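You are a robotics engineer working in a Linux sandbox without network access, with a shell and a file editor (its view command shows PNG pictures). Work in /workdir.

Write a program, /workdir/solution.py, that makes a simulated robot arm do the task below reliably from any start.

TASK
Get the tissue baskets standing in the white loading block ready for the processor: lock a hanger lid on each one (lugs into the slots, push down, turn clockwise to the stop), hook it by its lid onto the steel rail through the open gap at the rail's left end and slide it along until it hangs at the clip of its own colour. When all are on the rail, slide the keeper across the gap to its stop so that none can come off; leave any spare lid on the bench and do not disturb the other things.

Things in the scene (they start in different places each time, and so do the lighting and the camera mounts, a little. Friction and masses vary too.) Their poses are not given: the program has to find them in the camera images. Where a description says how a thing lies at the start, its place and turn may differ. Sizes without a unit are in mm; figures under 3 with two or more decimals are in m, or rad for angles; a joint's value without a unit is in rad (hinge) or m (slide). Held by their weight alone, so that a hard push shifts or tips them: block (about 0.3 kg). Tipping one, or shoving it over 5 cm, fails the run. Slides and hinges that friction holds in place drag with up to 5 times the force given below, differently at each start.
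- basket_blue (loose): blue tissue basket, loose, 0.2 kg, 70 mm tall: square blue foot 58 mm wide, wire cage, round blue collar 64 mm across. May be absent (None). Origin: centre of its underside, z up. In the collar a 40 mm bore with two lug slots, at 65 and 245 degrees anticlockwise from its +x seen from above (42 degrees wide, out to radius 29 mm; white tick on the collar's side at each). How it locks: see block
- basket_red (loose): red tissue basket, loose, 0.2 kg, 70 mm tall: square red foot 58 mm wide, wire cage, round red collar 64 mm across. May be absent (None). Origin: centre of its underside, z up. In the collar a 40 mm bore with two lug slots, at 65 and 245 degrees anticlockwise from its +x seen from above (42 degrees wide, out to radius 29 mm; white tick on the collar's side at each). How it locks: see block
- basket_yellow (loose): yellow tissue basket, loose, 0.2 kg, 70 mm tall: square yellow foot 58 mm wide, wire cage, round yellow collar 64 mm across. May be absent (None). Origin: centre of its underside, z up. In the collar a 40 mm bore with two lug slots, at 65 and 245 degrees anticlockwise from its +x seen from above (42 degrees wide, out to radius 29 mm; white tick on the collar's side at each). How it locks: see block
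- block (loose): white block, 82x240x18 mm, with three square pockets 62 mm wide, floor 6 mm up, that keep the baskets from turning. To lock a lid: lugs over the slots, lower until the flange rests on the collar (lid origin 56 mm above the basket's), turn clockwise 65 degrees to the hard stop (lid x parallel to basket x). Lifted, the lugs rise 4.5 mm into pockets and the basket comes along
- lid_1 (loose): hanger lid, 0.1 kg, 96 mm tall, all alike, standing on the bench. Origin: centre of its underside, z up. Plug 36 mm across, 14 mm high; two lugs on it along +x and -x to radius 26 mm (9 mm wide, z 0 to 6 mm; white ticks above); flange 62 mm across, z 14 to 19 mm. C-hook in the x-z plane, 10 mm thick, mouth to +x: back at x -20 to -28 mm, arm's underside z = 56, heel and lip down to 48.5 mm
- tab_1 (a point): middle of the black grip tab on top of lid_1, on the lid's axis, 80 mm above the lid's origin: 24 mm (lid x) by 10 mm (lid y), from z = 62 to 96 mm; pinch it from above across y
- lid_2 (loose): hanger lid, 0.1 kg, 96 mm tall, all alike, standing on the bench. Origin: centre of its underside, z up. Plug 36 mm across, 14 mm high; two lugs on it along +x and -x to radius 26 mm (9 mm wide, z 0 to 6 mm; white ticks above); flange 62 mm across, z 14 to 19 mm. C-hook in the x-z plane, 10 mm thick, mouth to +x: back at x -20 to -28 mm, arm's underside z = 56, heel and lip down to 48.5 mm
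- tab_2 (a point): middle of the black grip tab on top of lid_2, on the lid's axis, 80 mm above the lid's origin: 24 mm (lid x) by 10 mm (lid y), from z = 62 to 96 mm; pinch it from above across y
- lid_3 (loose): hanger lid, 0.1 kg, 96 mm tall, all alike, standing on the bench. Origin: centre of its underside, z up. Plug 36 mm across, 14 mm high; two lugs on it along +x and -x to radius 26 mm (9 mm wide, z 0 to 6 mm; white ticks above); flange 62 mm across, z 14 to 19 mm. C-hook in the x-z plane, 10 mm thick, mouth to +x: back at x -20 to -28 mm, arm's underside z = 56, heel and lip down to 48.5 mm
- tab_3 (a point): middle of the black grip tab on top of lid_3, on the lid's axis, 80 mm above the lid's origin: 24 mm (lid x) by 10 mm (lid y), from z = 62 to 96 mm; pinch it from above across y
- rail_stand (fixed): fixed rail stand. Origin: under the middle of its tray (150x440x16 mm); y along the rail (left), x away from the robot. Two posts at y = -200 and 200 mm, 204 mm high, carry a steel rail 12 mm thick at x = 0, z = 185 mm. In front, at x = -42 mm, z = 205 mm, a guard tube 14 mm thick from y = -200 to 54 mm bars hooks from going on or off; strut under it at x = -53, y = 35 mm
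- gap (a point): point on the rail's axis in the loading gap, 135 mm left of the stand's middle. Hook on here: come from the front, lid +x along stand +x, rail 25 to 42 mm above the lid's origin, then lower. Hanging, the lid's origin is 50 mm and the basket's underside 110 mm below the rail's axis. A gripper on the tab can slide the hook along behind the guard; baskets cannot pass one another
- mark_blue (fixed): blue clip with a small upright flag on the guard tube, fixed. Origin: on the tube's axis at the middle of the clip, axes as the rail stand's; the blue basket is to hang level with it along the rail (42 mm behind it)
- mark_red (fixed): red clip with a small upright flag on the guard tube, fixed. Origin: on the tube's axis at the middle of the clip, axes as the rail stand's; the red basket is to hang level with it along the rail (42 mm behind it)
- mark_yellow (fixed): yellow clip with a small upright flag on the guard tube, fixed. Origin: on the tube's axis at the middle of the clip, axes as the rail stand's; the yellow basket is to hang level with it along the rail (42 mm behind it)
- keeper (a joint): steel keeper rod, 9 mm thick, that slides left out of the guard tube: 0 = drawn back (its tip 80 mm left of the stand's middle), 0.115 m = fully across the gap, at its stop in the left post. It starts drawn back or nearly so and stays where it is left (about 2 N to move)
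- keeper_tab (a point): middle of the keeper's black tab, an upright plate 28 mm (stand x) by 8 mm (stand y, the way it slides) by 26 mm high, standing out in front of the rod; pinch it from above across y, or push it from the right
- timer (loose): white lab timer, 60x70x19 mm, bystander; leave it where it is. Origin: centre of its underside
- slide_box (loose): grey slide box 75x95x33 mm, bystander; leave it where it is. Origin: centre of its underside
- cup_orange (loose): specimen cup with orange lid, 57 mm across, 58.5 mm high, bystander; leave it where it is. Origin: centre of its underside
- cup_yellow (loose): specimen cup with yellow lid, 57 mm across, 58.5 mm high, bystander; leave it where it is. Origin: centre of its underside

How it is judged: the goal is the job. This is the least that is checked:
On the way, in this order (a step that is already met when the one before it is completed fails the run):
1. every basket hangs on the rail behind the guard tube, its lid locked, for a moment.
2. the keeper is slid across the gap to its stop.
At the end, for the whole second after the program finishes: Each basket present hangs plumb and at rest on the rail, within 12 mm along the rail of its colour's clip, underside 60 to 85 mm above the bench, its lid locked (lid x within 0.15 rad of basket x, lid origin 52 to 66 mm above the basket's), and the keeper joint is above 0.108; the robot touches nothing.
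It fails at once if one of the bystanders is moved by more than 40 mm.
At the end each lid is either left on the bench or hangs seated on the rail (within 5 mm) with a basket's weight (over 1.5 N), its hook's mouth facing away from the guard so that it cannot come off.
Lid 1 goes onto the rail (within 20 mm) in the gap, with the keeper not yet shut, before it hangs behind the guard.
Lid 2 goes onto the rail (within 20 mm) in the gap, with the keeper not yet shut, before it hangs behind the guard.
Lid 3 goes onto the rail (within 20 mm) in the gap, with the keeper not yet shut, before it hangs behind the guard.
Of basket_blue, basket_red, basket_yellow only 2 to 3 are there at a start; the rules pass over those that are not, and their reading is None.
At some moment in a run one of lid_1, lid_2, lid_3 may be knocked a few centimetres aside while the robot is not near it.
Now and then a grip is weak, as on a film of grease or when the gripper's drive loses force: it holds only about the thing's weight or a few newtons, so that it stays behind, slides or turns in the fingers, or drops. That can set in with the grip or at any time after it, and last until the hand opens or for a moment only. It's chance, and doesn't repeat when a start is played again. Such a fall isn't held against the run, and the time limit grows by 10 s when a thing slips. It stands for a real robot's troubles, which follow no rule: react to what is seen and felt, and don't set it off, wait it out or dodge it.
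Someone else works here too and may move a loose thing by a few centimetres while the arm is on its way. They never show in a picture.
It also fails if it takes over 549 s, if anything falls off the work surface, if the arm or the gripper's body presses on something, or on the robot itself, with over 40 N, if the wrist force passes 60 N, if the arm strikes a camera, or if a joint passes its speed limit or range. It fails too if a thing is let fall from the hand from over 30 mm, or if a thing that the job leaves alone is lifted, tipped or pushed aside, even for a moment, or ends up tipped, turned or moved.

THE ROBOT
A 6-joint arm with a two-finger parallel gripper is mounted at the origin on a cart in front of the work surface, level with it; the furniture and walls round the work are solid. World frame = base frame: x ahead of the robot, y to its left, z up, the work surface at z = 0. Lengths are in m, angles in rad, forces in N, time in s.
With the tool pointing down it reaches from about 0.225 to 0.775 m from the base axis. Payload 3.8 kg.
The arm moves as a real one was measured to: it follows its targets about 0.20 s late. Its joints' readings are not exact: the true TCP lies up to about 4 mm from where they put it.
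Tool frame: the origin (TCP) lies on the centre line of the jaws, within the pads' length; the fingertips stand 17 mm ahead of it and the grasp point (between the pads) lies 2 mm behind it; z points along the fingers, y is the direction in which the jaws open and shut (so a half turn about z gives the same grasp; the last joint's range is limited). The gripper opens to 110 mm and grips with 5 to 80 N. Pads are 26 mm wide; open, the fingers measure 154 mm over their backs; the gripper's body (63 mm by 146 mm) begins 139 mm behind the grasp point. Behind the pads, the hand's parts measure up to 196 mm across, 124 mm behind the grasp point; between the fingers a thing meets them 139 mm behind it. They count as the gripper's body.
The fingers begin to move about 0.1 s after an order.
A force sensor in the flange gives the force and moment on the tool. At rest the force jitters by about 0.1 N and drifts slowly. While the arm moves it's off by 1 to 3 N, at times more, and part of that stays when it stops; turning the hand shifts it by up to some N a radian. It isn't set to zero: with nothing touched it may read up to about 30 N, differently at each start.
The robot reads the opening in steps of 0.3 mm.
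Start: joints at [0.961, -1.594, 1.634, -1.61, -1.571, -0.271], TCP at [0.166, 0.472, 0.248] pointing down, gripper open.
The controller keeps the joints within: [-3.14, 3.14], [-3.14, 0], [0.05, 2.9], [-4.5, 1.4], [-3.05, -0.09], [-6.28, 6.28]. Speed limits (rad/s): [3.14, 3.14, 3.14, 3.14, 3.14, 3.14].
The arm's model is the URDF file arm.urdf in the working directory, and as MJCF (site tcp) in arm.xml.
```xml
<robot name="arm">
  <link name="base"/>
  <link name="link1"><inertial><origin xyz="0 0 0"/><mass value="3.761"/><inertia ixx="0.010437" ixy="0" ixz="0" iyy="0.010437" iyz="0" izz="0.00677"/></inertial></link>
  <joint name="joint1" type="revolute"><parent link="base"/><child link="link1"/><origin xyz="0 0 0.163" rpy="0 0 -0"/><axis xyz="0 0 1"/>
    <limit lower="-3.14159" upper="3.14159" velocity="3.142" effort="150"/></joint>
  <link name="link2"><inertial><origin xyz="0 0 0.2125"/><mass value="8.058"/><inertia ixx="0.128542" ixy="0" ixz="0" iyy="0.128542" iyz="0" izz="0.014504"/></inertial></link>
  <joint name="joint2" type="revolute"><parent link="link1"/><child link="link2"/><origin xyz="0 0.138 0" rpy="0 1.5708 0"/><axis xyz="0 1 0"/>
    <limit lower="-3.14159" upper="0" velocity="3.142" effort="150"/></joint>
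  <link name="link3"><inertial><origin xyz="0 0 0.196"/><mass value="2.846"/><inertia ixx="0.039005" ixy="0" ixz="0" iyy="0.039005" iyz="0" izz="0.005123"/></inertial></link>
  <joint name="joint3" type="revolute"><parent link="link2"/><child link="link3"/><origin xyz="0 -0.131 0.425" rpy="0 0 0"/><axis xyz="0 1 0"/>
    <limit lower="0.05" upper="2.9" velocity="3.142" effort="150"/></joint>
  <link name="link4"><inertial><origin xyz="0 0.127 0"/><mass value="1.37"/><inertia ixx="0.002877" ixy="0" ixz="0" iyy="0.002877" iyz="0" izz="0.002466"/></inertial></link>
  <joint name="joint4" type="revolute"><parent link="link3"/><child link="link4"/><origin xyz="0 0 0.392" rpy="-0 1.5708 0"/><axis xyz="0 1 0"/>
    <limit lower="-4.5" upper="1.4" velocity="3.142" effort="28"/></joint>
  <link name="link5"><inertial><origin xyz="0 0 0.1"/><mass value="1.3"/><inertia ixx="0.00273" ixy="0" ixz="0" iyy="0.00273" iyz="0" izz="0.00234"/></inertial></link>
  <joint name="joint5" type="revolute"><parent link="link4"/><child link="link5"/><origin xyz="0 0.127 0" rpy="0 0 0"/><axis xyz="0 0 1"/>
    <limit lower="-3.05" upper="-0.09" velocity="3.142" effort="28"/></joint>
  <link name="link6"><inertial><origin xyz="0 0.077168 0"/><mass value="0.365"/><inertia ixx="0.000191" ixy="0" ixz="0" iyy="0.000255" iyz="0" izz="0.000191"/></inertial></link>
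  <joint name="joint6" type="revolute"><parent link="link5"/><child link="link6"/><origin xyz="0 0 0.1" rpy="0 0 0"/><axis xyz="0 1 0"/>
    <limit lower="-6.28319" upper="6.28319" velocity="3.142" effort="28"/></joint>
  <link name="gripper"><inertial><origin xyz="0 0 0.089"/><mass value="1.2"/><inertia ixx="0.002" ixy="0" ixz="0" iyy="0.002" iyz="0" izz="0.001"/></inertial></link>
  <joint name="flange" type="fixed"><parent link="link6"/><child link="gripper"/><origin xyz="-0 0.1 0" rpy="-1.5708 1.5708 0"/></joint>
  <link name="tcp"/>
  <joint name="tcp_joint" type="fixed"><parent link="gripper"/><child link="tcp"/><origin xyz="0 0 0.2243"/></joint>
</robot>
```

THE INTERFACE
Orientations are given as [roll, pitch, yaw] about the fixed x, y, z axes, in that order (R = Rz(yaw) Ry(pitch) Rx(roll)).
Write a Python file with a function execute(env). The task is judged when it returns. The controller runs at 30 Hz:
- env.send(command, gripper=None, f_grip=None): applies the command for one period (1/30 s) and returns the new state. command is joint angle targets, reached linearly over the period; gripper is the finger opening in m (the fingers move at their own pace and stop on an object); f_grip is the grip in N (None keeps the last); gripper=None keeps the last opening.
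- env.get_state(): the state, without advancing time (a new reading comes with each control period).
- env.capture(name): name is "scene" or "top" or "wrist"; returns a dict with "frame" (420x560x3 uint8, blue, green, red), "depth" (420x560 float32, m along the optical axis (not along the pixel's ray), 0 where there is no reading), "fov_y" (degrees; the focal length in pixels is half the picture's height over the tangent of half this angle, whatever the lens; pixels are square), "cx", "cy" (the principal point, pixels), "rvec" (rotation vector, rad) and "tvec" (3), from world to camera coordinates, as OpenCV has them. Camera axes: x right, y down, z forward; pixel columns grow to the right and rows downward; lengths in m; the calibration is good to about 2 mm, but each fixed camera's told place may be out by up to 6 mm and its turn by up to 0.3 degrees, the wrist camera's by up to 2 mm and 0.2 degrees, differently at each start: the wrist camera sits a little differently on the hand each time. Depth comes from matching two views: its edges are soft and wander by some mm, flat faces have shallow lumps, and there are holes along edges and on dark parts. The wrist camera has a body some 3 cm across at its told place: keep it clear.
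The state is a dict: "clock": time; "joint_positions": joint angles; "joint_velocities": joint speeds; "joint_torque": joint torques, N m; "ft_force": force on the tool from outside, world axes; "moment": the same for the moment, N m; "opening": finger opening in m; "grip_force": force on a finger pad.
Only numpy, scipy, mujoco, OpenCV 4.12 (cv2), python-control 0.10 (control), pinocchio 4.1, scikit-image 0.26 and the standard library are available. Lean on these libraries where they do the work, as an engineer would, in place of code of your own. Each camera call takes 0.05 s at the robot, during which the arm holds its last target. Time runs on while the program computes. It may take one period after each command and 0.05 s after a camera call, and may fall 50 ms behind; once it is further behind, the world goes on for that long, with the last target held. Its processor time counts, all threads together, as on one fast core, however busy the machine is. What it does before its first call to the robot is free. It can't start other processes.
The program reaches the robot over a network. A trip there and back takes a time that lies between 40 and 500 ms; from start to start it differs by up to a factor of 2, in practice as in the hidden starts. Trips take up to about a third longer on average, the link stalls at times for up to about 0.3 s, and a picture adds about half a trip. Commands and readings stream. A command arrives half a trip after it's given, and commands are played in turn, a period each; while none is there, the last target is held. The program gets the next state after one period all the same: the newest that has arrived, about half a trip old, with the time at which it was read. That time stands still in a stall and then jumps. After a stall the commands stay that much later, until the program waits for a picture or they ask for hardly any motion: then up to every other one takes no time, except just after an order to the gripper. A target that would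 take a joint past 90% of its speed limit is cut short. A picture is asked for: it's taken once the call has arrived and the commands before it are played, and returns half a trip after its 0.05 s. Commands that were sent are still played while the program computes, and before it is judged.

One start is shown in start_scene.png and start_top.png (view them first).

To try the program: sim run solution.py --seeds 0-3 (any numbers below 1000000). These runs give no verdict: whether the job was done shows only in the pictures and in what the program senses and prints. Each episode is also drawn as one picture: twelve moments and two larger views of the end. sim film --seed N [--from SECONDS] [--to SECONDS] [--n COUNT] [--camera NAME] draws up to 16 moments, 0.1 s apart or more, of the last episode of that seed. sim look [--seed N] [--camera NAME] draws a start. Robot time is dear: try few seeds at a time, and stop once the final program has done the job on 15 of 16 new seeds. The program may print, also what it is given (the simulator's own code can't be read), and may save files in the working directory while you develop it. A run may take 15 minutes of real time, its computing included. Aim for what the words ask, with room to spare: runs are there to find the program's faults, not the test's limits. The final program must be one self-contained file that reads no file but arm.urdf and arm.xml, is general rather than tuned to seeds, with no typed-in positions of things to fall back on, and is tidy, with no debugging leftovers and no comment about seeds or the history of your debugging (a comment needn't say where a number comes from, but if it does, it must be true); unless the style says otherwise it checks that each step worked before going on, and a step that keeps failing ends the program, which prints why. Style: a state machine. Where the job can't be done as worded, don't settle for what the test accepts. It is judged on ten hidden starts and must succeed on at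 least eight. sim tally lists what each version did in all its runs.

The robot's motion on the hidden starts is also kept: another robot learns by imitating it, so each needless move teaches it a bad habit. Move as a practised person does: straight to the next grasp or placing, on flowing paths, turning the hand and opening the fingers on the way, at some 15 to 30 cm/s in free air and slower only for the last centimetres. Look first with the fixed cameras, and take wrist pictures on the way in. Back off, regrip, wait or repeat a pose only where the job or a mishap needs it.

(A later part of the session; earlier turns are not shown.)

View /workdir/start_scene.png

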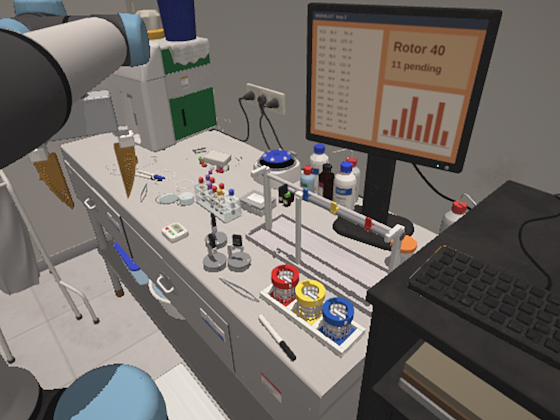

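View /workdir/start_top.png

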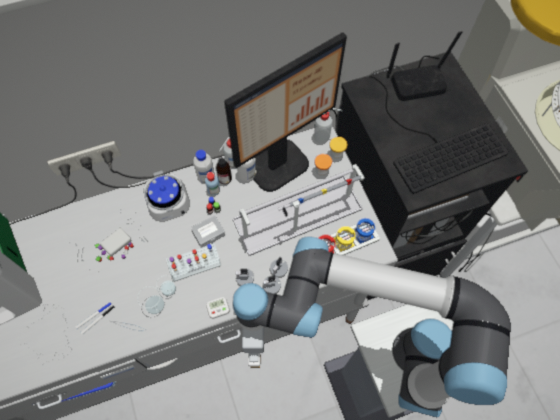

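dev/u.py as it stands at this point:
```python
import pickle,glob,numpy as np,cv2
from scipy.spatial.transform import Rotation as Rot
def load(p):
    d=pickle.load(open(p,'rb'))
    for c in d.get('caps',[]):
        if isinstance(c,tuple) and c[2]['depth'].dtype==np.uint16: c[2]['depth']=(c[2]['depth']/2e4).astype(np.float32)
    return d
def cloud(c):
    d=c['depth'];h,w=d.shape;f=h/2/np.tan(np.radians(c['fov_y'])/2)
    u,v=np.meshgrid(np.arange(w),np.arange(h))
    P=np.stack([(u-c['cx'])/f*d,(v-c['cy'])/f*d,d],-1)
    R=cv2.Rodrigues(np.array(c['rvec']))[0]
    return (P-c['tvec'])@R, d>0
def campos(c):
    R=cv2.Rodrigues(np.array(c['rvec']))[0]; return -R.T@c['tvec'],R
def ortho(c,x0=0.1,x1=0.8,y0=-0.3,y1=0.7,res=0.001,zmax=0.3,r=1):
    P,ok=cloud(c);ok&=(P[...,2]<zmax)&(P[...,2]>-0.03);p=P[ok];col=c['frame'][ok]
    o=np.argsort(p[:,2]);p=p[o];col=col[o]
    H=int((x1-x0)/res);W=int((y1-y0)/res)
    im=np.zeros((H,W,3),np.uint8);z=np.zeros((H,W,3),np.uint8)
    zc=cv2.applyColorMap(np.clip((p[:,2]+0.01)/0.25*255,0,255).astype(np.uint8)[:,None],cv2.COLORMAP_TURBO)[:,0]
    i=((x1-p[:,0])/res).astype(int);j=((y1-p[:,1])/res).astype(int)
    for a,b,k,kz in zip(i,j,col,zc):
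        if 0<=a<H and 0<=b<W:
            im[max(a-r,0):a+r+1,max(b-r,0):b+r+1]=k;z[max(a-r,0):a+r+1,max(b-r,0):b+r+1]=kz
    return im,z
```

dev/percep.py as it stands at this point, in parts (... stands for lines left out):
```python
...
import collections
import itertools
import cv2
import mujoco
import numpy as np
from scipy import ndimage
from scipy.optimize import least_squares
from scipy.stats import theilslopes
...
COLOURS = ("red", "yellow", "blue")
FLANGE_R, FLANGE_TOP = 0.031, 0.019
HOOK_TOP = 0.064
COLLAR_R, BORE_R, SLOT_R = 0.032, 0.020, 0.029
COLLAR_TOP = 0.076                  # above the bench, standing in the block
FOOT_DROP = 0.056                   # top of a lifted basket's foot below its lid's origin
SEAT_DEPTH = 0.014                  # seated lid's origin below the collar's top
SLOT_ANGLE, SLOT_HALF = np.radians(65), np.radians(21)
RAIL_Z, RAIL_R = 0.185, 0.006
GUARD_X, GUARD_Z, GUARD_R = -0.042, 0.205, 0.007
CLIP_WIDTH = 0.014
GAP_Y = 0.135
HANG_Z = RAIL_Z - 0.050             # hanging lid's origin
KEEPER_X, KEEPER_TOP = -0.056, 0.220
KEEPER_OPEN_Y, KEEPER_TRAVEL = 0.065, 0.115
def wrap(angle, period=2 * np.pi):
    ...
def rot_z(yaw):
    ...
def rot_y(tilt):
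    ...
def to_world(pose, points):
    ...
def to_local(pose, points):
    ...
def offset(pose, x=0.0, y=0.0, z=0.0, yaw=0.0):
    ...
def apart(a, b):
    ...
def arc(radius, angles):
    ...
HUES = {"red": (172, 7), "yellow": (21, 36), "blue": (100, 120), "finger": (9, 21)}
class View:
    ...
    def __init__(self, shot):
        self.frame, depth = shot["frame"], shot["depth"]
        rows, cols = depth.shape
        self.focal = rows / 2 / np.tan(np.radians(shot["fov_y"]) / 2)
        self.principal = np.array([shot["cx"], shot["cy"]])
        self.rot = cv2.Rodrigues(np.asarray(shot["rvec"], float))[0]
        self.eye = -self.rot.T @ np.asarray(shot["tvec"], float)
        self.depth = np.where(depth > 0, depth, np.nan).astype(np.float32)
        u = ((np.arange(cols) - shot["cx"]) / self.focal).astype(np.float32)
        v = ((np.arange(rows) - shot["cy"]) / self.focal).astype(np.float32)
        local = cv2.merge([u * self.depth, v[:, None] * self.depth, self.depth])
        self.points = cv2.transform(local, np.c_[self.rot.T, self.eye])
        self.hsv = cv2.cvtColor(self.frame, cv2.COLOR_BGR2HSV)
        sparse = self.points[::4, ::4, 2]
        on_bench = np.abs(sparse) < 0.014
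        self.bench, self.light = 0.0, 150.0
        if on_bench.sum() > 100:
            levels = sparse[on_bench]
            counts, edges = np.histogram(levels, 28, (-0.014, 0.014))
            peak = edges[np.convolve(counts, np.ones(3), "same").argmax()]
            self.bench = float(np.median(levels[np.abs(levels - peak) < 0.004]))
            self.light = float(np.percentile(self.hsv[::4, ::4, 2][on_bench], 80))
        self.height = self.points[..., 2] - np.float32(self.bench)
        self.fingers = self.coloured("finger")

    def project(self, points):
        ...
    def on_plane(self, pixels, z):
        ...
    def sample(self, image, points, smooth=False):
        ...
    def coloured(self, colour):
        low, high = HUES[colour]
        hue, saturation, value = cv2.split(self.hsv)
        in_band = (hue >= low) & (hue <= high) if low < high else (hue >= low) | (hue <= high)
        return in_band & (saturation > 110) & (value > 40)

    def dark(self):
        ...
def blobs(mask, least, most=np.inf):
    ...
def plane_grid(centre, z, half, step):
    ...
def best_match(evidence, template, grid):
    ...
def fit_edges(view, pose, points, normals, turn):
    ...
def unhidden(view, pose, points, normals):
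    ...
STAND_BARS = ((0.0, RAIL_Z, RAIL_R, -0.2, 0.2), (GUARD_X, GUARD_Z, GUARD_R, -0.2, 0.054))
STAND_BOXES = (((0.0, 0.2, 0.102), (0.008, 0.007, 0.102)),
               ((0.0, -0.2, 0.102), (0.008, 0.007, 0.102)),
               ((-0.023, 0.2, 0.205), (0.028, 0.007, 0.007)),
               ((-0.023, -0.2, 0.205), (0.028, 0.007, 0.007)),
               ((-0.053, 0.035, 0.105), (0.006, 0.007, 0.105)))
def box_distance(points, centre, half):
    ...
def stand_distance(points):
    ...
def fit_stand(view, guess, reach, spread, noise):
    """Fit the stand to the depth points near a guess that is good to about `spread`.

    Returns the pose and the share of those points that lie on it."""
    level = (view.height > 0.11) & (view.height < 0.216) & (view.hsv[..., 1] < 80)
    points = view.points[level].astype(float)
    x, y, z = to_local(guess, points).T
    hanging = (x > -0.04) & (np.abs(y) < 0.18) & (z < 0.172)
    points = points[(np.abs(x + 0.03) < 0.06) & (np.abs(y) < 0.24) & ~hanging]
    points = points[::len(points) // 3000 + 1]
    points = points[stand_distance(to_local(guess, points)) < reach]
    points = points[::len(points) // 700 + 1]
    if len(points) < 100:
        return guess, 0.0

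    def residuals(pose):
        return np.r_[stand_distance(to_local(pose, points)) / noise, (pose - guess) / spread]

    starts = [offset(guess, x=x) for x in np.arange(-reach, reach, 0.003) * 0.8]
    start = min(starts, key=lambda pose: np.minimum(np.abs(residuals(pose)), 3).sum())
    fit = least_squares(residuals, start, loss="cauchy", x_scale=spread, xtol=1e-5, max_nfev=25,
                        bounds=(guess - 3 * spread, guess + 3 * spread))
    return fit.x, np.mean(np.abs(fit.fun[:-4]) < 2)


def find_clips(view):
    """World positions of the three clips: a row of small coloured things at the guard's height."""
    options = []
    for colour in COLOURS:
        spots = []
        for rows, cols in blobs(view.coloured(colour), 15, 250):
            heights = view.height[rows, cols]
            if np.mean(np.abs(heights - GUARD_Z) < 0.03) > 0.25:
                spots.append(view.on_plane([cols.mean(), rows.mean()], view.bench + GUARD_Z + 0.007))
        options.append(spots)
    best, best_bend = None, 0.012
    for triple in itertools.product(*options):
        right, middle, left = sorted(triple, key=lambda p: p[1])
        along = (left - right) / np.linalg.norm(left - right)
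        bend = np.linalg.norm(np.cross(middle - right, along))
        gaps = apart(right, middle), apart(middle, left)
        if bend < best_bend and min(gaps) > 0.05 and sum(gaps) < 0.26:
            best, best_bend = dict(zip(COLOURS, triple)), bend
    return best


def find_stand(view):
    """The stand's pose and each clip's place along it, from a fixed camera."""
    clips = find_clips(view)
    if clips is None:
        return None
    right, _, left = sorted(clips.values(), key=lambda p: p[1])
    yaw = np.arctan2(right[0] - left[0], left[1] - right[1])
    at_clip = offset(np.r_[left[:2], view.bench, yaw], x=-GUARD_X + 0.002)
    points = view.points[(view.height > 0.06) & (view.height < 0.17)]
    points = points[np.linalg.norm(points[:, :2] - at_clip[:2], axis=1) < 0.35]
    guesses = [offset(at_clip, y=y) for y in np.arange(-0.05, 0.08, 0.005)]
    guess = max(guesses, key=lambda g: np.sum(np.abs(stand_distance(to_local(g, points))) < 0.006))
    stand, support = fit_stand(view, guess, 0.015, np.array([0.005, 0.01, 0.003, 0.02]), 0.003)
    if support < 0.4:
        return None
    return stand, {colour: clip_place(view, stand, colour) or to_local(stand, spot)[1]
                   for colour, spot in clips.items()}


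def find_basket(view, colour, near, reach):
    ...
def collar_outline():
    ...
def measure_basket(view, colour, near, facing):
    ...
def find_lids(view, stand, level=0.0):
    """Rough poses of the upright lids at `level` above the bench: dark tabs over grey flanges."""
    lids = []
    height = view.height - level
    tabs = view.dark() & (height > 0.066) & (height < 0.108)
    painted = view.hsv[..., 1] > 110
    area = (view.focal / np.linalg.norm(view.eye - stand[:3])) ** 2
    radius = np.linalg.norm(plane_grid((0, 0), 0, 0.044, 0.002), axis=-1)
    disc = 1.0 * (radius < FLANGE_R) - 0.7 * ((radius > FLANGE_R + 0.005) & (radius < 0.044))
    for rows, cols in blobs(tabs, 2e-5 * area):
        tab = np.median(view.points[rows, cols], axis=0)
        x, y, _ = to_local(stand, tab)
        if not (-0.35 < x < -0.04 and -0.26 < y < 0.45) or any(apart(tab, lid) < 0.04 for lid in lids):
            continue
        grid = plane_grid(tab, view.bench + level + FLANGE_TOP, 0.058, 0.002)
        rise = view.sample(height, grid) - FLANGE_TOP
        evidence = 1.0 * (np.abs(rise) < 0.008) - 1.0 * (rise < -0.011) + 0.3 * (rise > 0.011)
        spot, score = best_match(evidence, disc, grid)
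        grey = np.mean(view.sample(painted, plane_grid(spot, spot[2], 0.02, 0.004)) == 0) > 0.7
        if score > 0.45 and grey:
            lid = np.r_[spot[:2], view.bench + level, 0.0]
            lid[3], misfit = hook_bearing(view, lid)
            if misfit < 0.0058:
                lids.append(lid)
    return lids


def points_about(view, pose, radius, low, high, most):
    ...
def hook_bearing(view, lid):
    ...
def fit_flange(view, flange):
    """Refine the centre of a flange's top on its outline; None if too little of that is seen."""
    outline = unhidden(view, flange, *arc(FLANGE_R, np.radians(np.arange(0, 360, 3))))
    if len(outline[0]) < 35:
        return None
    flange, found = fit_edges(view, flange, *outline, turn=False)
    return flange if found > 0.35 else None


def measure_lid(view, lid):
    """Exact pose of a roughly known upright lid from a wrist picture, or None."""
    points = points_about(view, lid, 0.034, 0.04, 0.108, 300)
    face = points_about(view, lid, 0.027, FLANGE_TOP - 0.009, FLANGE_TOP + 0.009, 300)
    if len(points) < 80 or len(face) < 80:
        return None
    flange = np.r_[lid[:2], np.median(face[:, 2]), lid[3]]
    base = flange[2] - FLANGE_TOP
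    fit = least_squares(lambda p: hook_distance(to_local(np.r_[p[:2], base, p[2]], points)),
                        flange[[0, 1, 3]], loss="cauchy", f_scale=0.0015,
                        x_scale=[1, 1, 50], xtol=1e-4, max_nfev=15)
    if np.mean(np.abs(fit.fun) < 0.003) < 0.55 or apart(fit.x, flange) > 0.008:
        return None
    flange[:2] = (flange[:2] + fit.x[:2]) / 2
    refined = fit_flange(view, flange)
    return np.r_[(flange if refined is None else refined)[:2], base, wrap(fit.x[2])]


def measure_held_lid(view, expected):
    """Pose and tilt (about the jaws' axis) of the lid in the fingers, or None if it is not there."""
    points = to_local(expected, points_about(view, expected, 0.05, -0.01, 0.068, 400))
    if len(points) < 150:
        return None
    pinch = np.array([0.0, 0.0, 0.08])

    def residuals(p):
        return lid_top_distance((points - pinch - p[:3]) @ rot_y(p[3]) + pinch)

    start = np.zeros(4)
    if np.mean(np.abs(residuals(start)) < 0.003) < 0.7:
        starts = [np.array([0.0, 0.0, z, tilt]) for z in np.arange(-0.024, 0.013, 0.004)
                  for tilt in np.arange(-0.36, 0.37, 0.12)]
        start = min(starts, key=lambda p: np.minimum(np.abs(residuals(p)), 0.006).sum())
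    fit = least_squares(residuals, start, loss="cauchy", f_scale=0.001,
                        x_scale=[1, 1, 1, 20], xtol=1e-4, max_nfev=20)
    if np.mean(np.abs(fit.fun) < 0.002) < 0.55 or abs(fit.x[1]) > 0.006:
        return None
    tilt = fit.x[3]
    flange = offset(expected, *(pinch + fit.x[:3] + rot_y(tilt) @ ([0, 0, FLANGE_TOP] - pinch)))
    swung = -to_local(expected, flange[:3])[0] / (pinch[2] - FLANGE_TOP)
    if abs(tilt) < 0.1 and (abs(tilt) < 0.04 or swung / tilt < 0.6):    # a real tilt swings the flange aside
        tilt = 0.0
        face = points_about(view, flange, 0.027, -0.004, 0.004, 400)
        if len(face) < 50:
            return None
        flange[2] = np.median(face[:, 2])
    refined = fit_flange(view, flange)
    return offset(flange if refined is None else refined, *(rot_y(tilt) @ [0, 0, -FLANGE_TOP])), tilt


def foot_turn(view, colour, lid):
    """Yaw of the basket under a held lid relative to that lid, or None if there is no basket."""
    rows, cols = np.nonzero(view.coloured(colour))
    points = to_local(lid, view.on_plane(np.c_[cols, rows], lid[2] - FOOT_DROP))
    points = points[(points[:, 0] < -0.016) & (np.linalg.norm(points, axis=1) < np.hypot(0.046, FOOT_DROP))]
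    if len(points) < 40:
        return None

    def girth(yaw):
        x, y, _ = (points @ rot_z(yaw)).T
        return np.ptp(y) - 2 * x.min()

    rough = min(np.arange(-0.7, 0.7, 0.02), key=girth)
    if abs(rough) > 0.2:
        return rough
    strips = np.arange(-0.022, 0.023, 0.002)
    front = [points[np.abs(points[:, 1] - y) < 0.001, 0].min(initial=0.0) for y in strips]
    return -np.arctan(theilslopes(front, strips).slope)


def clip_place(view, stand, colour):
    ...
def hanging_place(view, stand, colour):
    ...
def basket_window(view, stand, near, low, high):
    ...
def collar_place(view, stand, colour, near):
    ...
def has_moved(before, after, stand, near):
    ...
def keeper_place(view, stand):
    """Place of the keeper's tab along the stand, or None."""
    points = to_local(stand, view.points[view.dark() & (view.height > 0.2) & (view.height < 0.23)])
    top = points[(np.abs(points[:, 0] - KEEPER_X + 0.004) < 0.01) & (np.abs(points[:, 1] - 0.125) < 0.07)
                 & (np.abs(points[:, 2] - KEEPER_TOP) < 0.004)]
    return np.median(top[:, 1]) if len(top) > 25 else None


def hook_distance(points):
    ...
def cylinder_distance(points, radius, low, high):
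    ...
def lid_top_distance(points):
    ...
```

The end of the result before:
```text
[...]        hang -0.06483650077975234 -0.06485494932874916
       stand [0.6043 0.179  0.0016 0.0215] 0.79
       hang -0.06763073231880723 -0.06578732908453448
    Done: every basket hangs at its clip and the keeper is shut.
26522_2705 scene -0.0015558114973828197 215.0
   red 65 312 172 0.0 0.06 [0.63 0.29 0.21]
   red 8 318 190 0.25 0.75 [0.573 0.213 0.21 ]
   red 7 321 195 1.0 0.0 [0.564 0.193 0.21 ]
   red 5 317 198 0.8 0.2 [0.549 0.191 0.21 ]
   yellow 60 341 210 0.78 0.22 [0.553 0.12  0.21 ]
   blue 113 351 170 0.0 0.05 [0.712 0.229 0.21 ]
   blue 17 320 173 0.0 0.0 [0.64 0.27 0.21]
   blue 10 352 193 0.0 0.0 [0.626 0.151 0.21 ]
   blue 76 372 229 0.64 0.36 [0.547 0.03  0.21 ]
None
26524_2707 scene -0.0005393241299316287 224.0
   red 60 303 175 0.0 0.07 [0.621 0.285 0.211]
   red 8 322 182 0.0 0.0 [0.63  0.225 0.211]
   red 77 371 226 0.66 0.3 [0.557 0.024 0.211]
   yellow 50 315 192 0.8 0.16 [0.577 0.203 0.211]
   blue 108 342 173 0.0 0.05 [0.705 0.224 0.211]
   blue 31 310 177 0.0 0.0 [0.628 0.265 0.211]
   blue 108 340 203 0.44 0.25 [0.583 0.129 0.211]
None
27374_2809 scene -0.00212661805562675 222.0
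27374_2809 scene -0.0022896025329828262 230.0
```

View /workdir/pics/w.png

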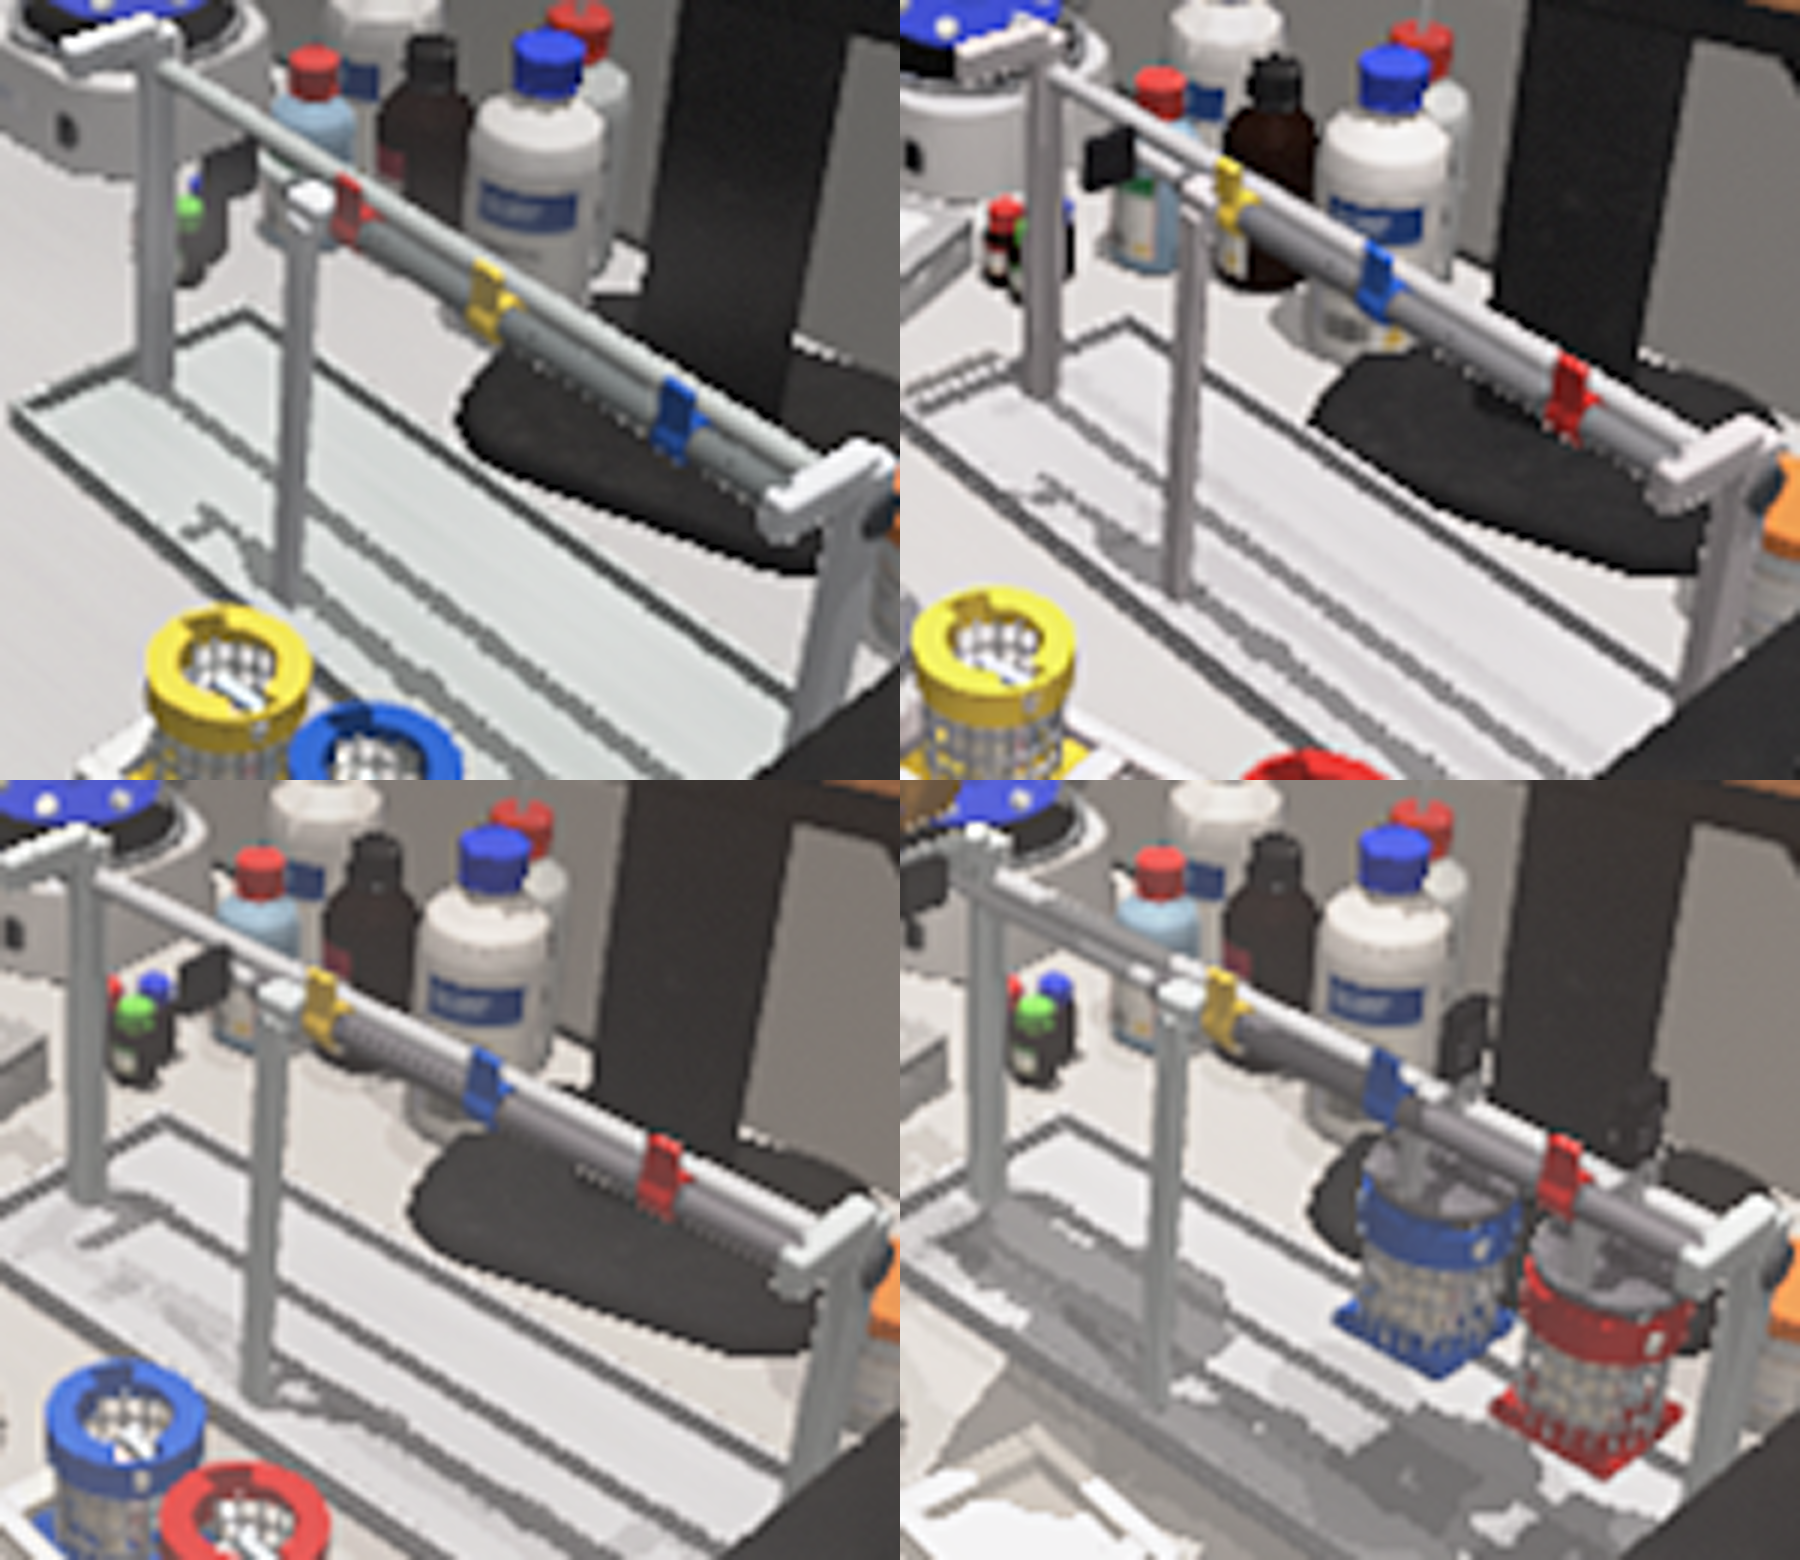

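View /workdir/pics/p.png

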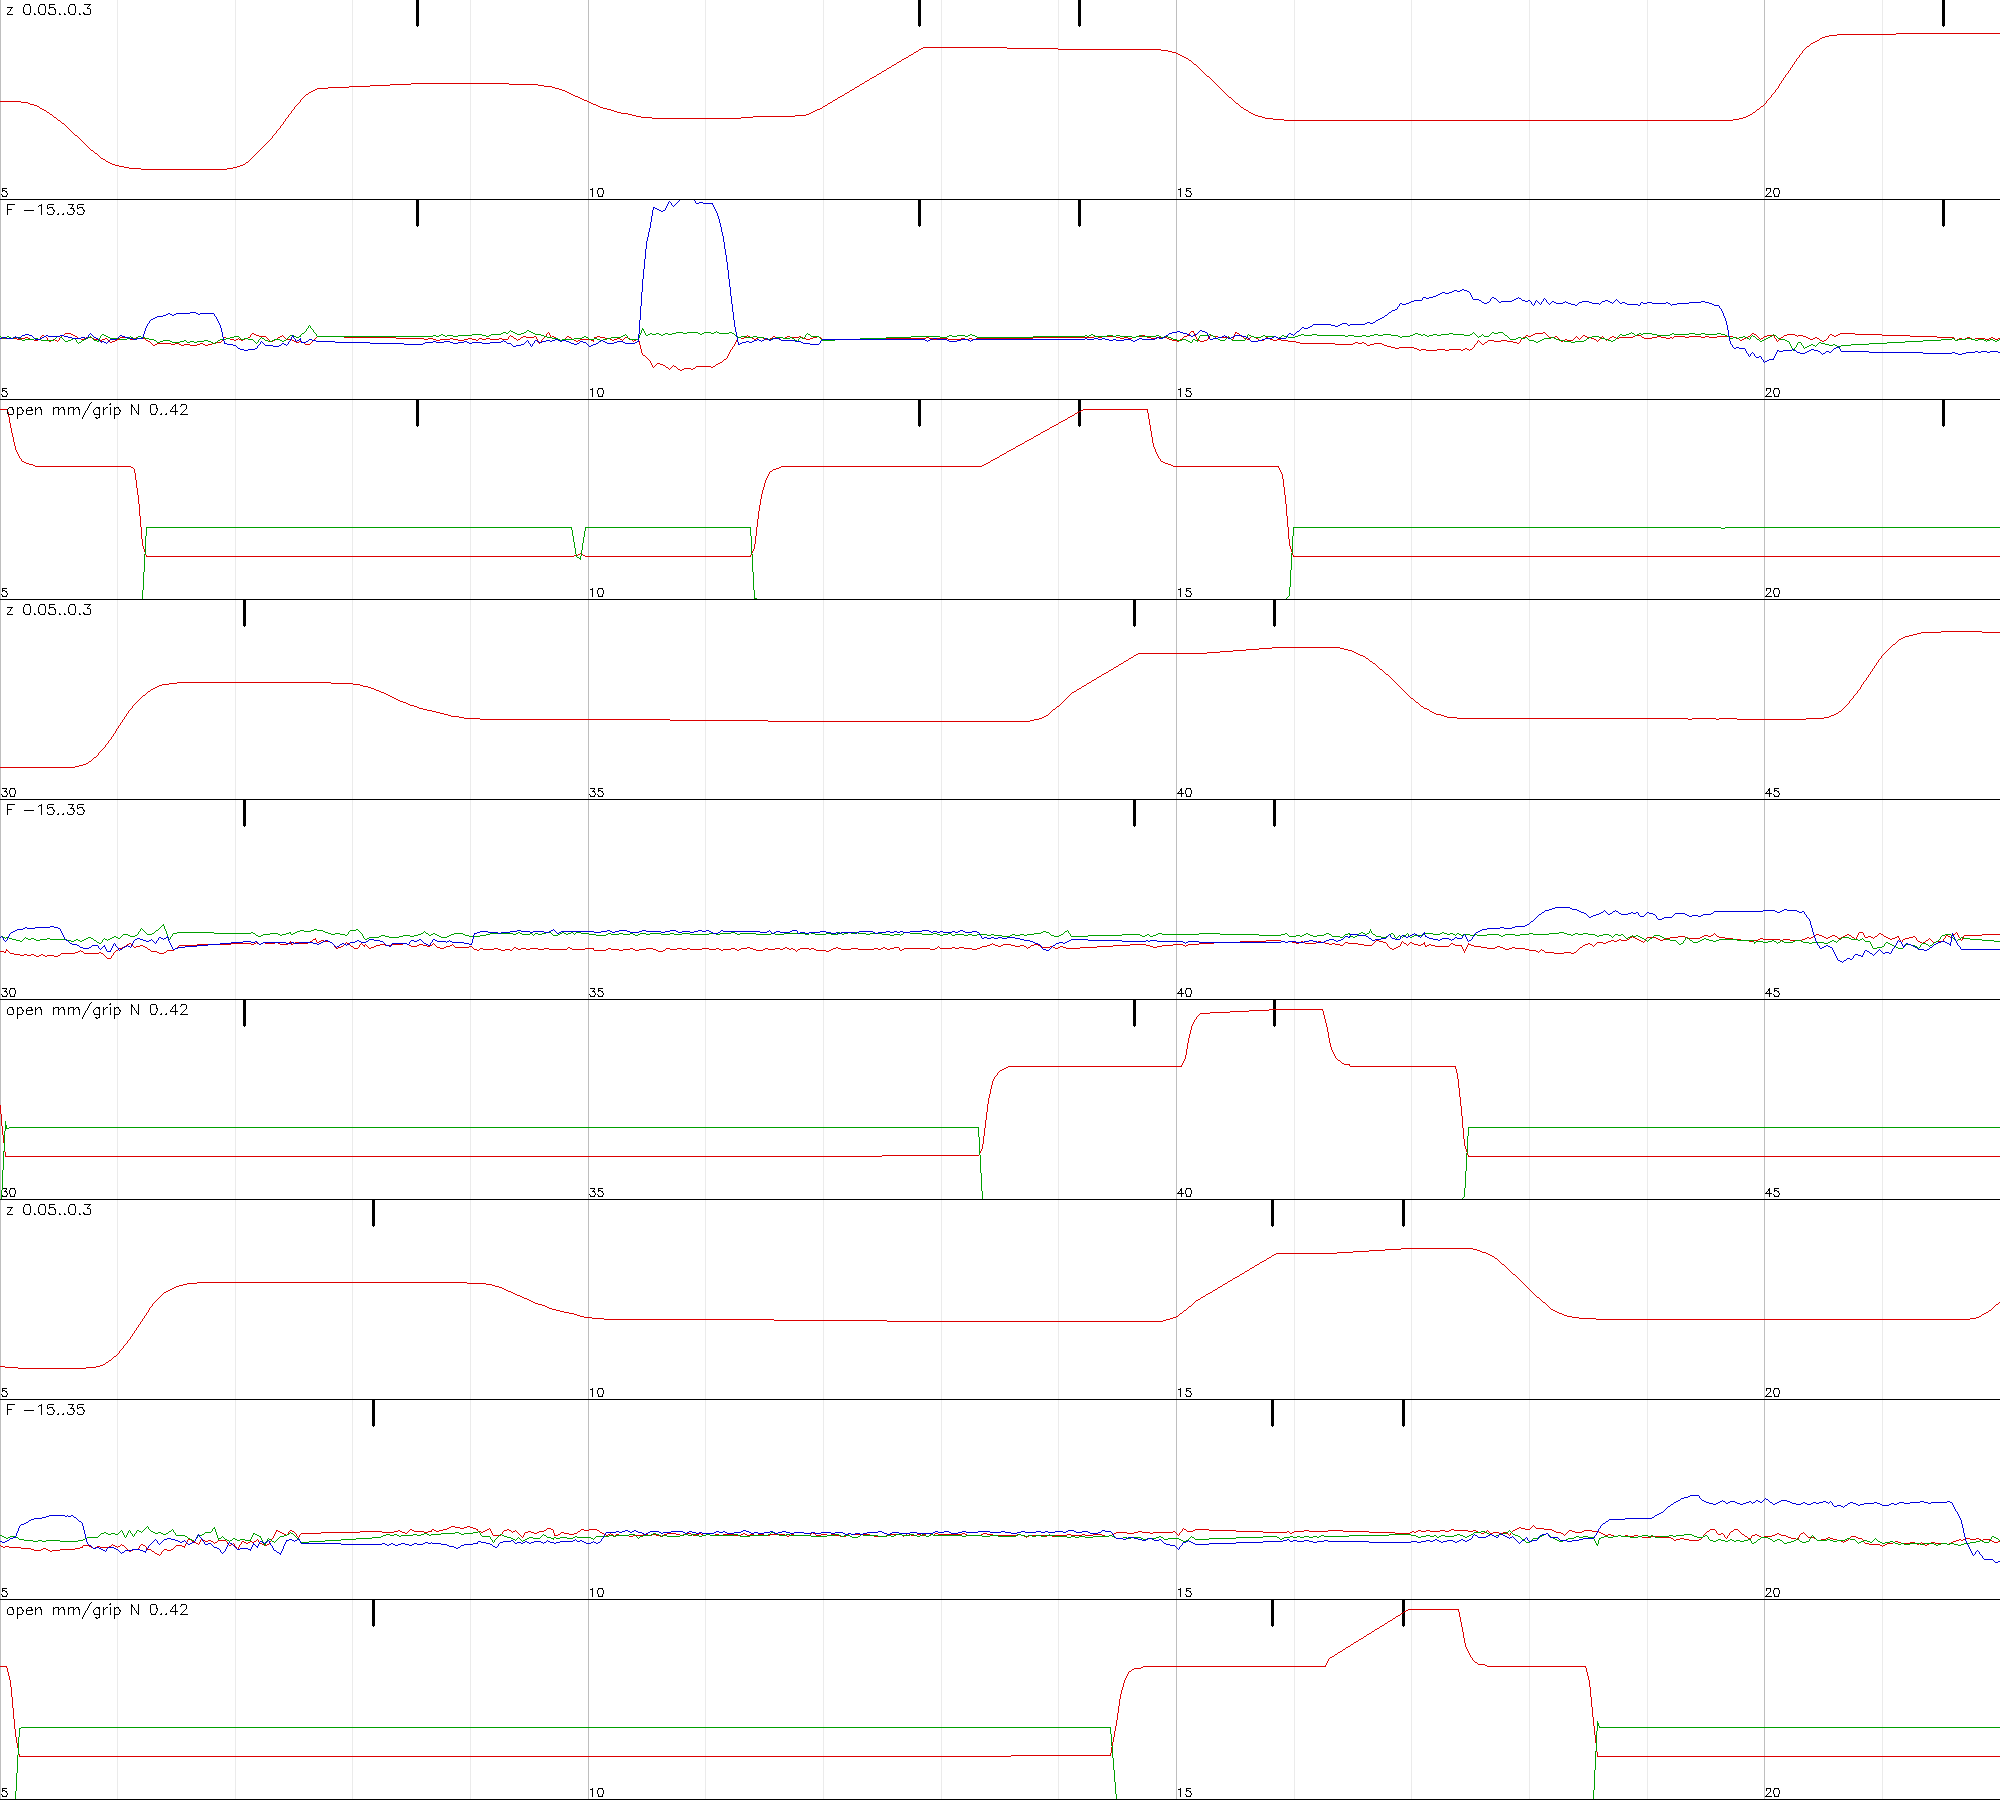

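```bash
cd /workdir/dev; python - <<'E'
from u import load
from percep import *
np.set_printoptions(linewidth=200)
v=View(load('../data/run_26522_2705.pkl')['caps'][0][2])
for k in range(3):print(v.hsv[189:201:2,314:324,k])
v=View(load('../data/run_27374_2809.pkl')['caps'][14][2])
for k in range(3):print(v.hsv[232:238:2,334:364,k])
E
```

```text
[[ 80   8   1   1   1  20  70  50   6   0]
 [ 99   0   1   0   0   1   2  77  77  68]
 [ 90 171   0 179   1   0   2  10  85  80]
 [103 175   1   0   0   0   0   0   0   1]
 [174 179   0   0   1   0 178  90  98 174]
 [110 176   1   1   0   0  95  96 100  90]]
[[ 12  22 109 120  57  12   8   5  11  28]
 [  8   8 114  95 158 169  38   8   8   5]
 [  3  12  99  97  91 108  79   5  16   8]
 [ 11  27  92  79  77  82 161 168 133  56]
 [ 11  95 119 110  97  95  28   7   8  10]
 [ 20  37  83 100 117  61  15  13   7   6]]
[[126 130 161 204 213 193 189 163 119 102]
 [217 136  85  86 136 164 176 212 214 199]
 [255 205 106  97  98 102 126 143 172 190]
 [161 115  97 100 100  99 199 206 152 127]
 [114 121 137 130 116 110 108 116 130 126]
 [114  97 102 117 133 112 102 102 115 119]]
[[ 15  13 116 114 113 113 113 113 112 113 113 116 120 135 160   6   8   0 168 168 162 174   0 174 135 120 114 112 113 116]
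 [ 10   9 111 112 114 114 114 113 113 113 113 113 112 112 112 113 114 112 120  12  18 120 113 113 112 112 113 114 111 112]
 [  0  12  13 120 114 113 113 113 114 113 113 113 113 113 113 112 112 112 113 112 112 112 112 111 112 113 113 113 120  17]]
[[ 13  22  62  94  89  94 112 113 119 111  83  53  28  11   8  13  17  14  10  10  10  11  14  13  11  38  77 112 131  78]
 [  9  22  35  59  96  94  99 102 101 112 109 109 118 122 113 106 102  84  23  15  39  11  68 126 144 135 112 113  88  54]
 [  7  17  24  33  85 105 104 103 103 107 111 112 115 116 116 120 129 132 133 137 148 139  95  62  86 123 116 113  42  32]]
[[ 80  81  95 103 103 108 121 124 129 117 104  97  92  93  94  98 119 128 125 123 124 118 113 102  90  94 100 114 130  98]
 [ 81  80 140 134 106 109 111 113 114 123 119 119 125 128 117 111 107 100  87  84  79 117 127 121 151 138 114 111 139 109]
 [ 72  74  74  92 108 112 113 114 116 117 122 125 126 128 125 130 140 145 146 147 159 156 137 148 139 124 117 111  84  72]]
```

```bash
cd /workdir/dev; python - <<'E'
s=open('percep.py').read()
s=s.replace('''        self.fingers = self.coloured("finger")
''','''        saturation, value = self.hsv[..., 1], self.hsv[..., 2]
        self.painted = (saturation > 70) & (saturation * value.astype(np.uint16) > 24 * 255)
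        self.dark = (value < 0.5 * self.light) & ~self.painted
        self.fingers = self.coloured("finger") & (saturation > 110)
''')
a=s.index("        hue, saturation, value = cv2.split");b=s.index("def blobs")
s=s[:a]+'''        hue = self.hsv[..., 0]
        in_band = (hue >= low) & (hue <= high) if low < high else (hue >= low) | (hue <= high)
        return in_band & self.painted


'''+s[b:]
s=s.replace("view.dark()","view.dark").replace("    painted = view.hsv[..., 1] > 110\n","").replace("view.sample(painted,","view.sample(view.painted,").replace("& (view.hsv[..., 1] < 80)","& ~view.painted")
a=s.index("    options = []");b=s.index("    best, best_bend")
s=s[:a]+'''    options = []
    for colour in COLOURS:
        mask = view.coloured(colour) & (np.abs(view.height - GUARD_Z - 0.005) < 0.025)
        spots = []
        for rows, cols in blobs(cv2.dilate(mask.astype(np.uint8), np.ones((3, 3))), 25, 400):
            spots.append(view.on_plane([cols.mean(), rows.mean()], view.bench + GUARD_Z + 0.005))
        options.append(spots)
'''+s[b:]
s=s.replace("best, best_bend = None, 0.012","best, best_bend = None, 0.02")
a=s.index("    tilt = fit.x[3]\n");b=s.index("def foot_turn")
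s=s[:a]+'''    tilt = fit.x[3]
    flange = offset(expected, *(pinch + fit.x[:3] + rot_y(tilt) @ ([0, 0, FLANGE_TOP] - pinch)))
    refined = fit_flange(view, flange)
    flange = flange if refined is None else refined
    swung = -to_local(expected, flange[:3])[0] / (pinch[2] - FLANGE_TOP)
    if abs(tilt) < 0.05 or (abs(tilt) < 0.12 and swung / tilt < 0.6):   # a real tilt swings the flange aside
        tilt = 0.0
        face = points_about(view, flange, 0.027, -0.004, 0.004, 400)
        if len(face) < 50:
            return None
        flange[:3] = view.on_plane(view.project(flange[:3])[0], np.median(face[:, 2]))
        refined = fit_flange(view, flange)
        flange = flange if refined is None else refined
    return offset(flange, *(rot_y(tilt) @ [0, 0, -FLANGE_TOP])), tilt


'''+s[b:]
# fit_flange: fall back to the guess itself
s=s.replace('''    """Refine the centre of a flange's top on its outline; None if too little of that is seen."""''','''    """Refine the centre of a flange's top on its outline, if enough of that is seen."""''')
s=s.replace('''        return None
    flange, found = fit_edges(view, flange, *outline, turn=False)
    return flange if found > 0.35 else None''','''        return flange
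    refined, found = fit_edges(view, flange, *outline, turn=False)
    return refined if found > 0.35 else flange''')
s=s.replace('''    refined = fit_flange(view, flange)
    return np.r_[(flange if refined is None else refined)[:2],''','''    return np.r_[fit_flange(view, flange)[:2],''')
s=s.replace('''        refined = fit_flange(view, flange)
        flange = flange if refined is None else refined
''','''        flange = fit_flange(view, flange)
''').replace('''    refined = fit_flange(view, flange)
    flange = flange if refined is None else refined
''','''    flange = fit_flange(view, flange)
''')
open('percep.py','w').write(s)
E
cat > t11.py <<'E'
from u import load,glob
from percep import *
import os,time
exec(open('motion.py').read());os.chdir('..')
np.set_printoptions(precision=4,suppress=True,linewidth=190)
r4=lambda x:None if x is None else round(float(x),4)
for f in sorted(glob.glob('data/start*'))+sorted(glob.glob('data/run_*')):
    d=load(f);v=View(d['scene'] if 'scene' in d else d['caps'][0][2]);r=find_stand(v)
    if r is None: print(f,'NO STAND');continue
    st,cl=r;B=[]
    for c in COLOURS:
        near=to_world(st,[-.2,-.05,0]);grid=plane_grid(near,v.bench+COLLAR_TOP,.24,.002);face=v.coloured(c)&~(np.abs(v.height-COLLAR_TOP)>.016)
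        rad=np.linalg.norm(plane_grid((0,0),0,.04,.002),axis=-1);ring=1.0*((rad>BORE_R)&(rad<COLLAR_R))-(rad<.014)-.3*(rad>.036)
        B.append(round(float(best_match(v.sample(face,grid),ring,grid)[1]),2))
    print(f[5:15],st,[r4(x) for x in cl.values()],[clip_place(v,st,c) is not None for c in COLOURS].count(True),B,len(find_lids(v,st)),end=' ')
    if 'scene' not in d and len(d['caps'])>8:
        class E:
            def get_state(s):return d['log'][0][3]
        a=Arm(E());a.state=d['caps'][1][3];a.learn_mount(View(d['caps'][1][2]));T=[]
        for n,k,c,s in d['caps']:
            if n=='wrist' and .005<s['opening']<.012:
                w=View(c);h=a.hand_in(w);e=offset(h[:4],z=-.084);m=measure_held_lid(w,e);T.append(m and round(m[1],2))
        print(T,end=' ')
        sc=[c for c in d['caps'] if c[0]=='scene']
        if d['caps'][-1][0]=='scene':
            print([[r4(p-cl[c]) for c in COLOURS if (p:=collar_place(View(x[2]),st,c,cl[c])) is not None] for x in (sc[min(3,len(sc)-1)],sc[-1])],end='')
    print()
E
OMP_NUM_THREADS=1 python t11.py | sed 's/np.float64//g'
```

```text
start_0_10 [ 0.6071  0.1933 -0.004  -0.0874] [0.0165, -0.152, -0.0685] 3 [0.0, 0.9, 0.84] 3 
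start_1_99 [ 0.6182  0.1842 -0.0041  0.0627] [0.0235, -0.071, -0.1505] 3 [0.88, 0.85, 0.87] 3 
start_2_99 [ 0.6012  0.1535 -0.0046 -0.0028] [-0.0735, -0.153, 0.0185] 3 [0.0, 0.86, 0.85] 3 
start_3_99 [ 0.613   0.1473  0.0007 -0.1128] [-0.15, 0.0095, -0.065] 3 [0.83, 0.85, 0.0] 3 
start_4_10 [ 0.6192  0.1799 -0.0019 -0.0436] [-0.1555, 0.0195, -0.064] 3 [0.89, 0.83, 0.9] 3 
start_5_10 [ 0.62    0.1657 -0.0001 -0.0943] [0.017, -0.0685, -0.155] 3 [0.85, 0.8, 0.87] 3 
data/run_22891_1926.pkl NO STAND
run_24768_ [ 0.6013  0.1536 -0.0039 -0.002 ] [-0.0735, -0.1535, 0.0175] 3 [0.0, 0.86, 0.85] 3 [0.0, 0.0, 0.0, 0.0, 0.0, 0.0] [[-0.0006, -0.0033], [-0.0006, -0.0033]]
run_24856_ [ 0.6071  0.1933 -0.004  -0.0874] [0.0165, -0.152, -0.0685] 3 [0.0, 0.9, 0.84] 3 [0.0, 0.0, 0.0, 0.0] 
run_26110_ [ 0.6013  0.1536 -0.0039 -0.002 ] [-0.0735, -0.1535, 0.0175] 3 [0.0, 0.86, 0.85] 3 [0.0] [[], []]
run_26417_ [ 0.6071  0.1933 -0.004  -0.0874] [0.0165, -0.152, -0.0685] 3 [0.0, 0.9, 0.84] 3 [0.0, 0.0, 0.0, 0.0] [[0.0021, 0.0008], [-0.0004, 0.0009]]
run_26522_ [ 0.6036  0.1803 -0.0045 -0.0673] [0.0155, -0.063, -0.1555] 3 [0.87, 0.85, 0.82] 3 
run_26524_ [ 0.6184  0.1766 -0.0033 -0.0952] [-0.159, 0.0219, -0.063] 2 [0.88, 0.85, 0.01] 3 
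run_26771_ [ 0.6197  0.1794  0.0012 -0.0667] [-0.063, 0.0175, -0.1475] 3 [0.82, 0.86, 0.86] 3 [0.0, 0.0, 0.0, 0.0, 0.0, 0.0] [[0.0028, -0.001, 0.0013], [0.0028, -0.001, 0.0013]]
run_26826_ [ 0.623   0.1487 -0.0002 -0.0375] [-0.1535, -0.0725, 0.0229] 2 [0.84, 0.86, 0.86] 3 [0.0, 0.0, 0.0, 0.0, 0.0, (0.06)] [[0.0032, 0.0021, -0.0021], [0.0032, 0.0021, -0.0021]]
run_26846_ [ 0.618   0.1844 -0.0035 -0.0486] [0.0175, -0.0655, -0.1595] 3 [0.0, 0.82, 0.81] 3 [0.0, 0.0, 0.0, 0.0] [[0.0012, 0.0028], [0.0012, 0.0027]]
run_26872_ [ 0.6229  0.1593 -0.0003  0.0489] [0.024, -0.1495, -0.063] 3 [0.86, 0.83, 0.84] 3 [0.0, 0.0, 0.0, 0.0, 0.0, 0.0] [[-0.0048, -0.0008, 0.0013], [-0.002, -0.001, -0.0003]]
run_27088_ [ 0.6127  0.1606 -0.0037 -0.1038] [-0.154, -0.072, 0.0216] 2 [0.83, 0.0, 0.76] 3 [0.0, 0.0, 0.0, 0.0] [[0.001, -0.0018], [0.001, -0.0018]]
run_27122_ [ 0.5988  0.1887 -0.0037 -0.0737] [0.008, -0.0655, -0.153] 3 [0.86, 0.0, 0.82] 3 [0.0, 0.0, 0.0, 0.0] [[0.0013, 0.0015], [0.0013, 0.0015]]
run_27198_ [ 0.5937  0.1907  0.0036 -0.0164] [0.011, -0.1565, -0.069] 3 [0.88, 0.83, 0.85] 2 [0.0, 0.0, 0.0, 0.0, 0.0, 0.0] [[0.0022, 0.0018, 0.0014], [0.0022, 0.0018, 0.0014]]
run_27218_ [ 0.6201  0.1674  0.0066 -0.093 ] [-0.0645, -0.1455, 0.0135] 3 [0.0, 0.77, 0.84] 3 [0.0, 0.0, 0.0, 0.0] [[0.0012, 0.0018], [0.0012, -0.0002]]
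run_27374_ [ 0.5997  0.1823 -0.0064  0.0135] [-0.1465, 0.0155, -0.0685] 3 [0.9, 0.0, 0.84] 3 [0.0, 0.0, 0.0, 0.0] [[0.0001, 0.0004], [-0.001, -0.0006]]
run_27377_ [ 0.6123  0.1677  0.0006 -0.0822] [-0.148, -0.0685, 0.016] 3 [0.0, 0.87, 0.87] 3 [0.0, 0.0, 0.0, 0.0] [[-0.0, -0.0002], [-0.0, -0.0002]]
```

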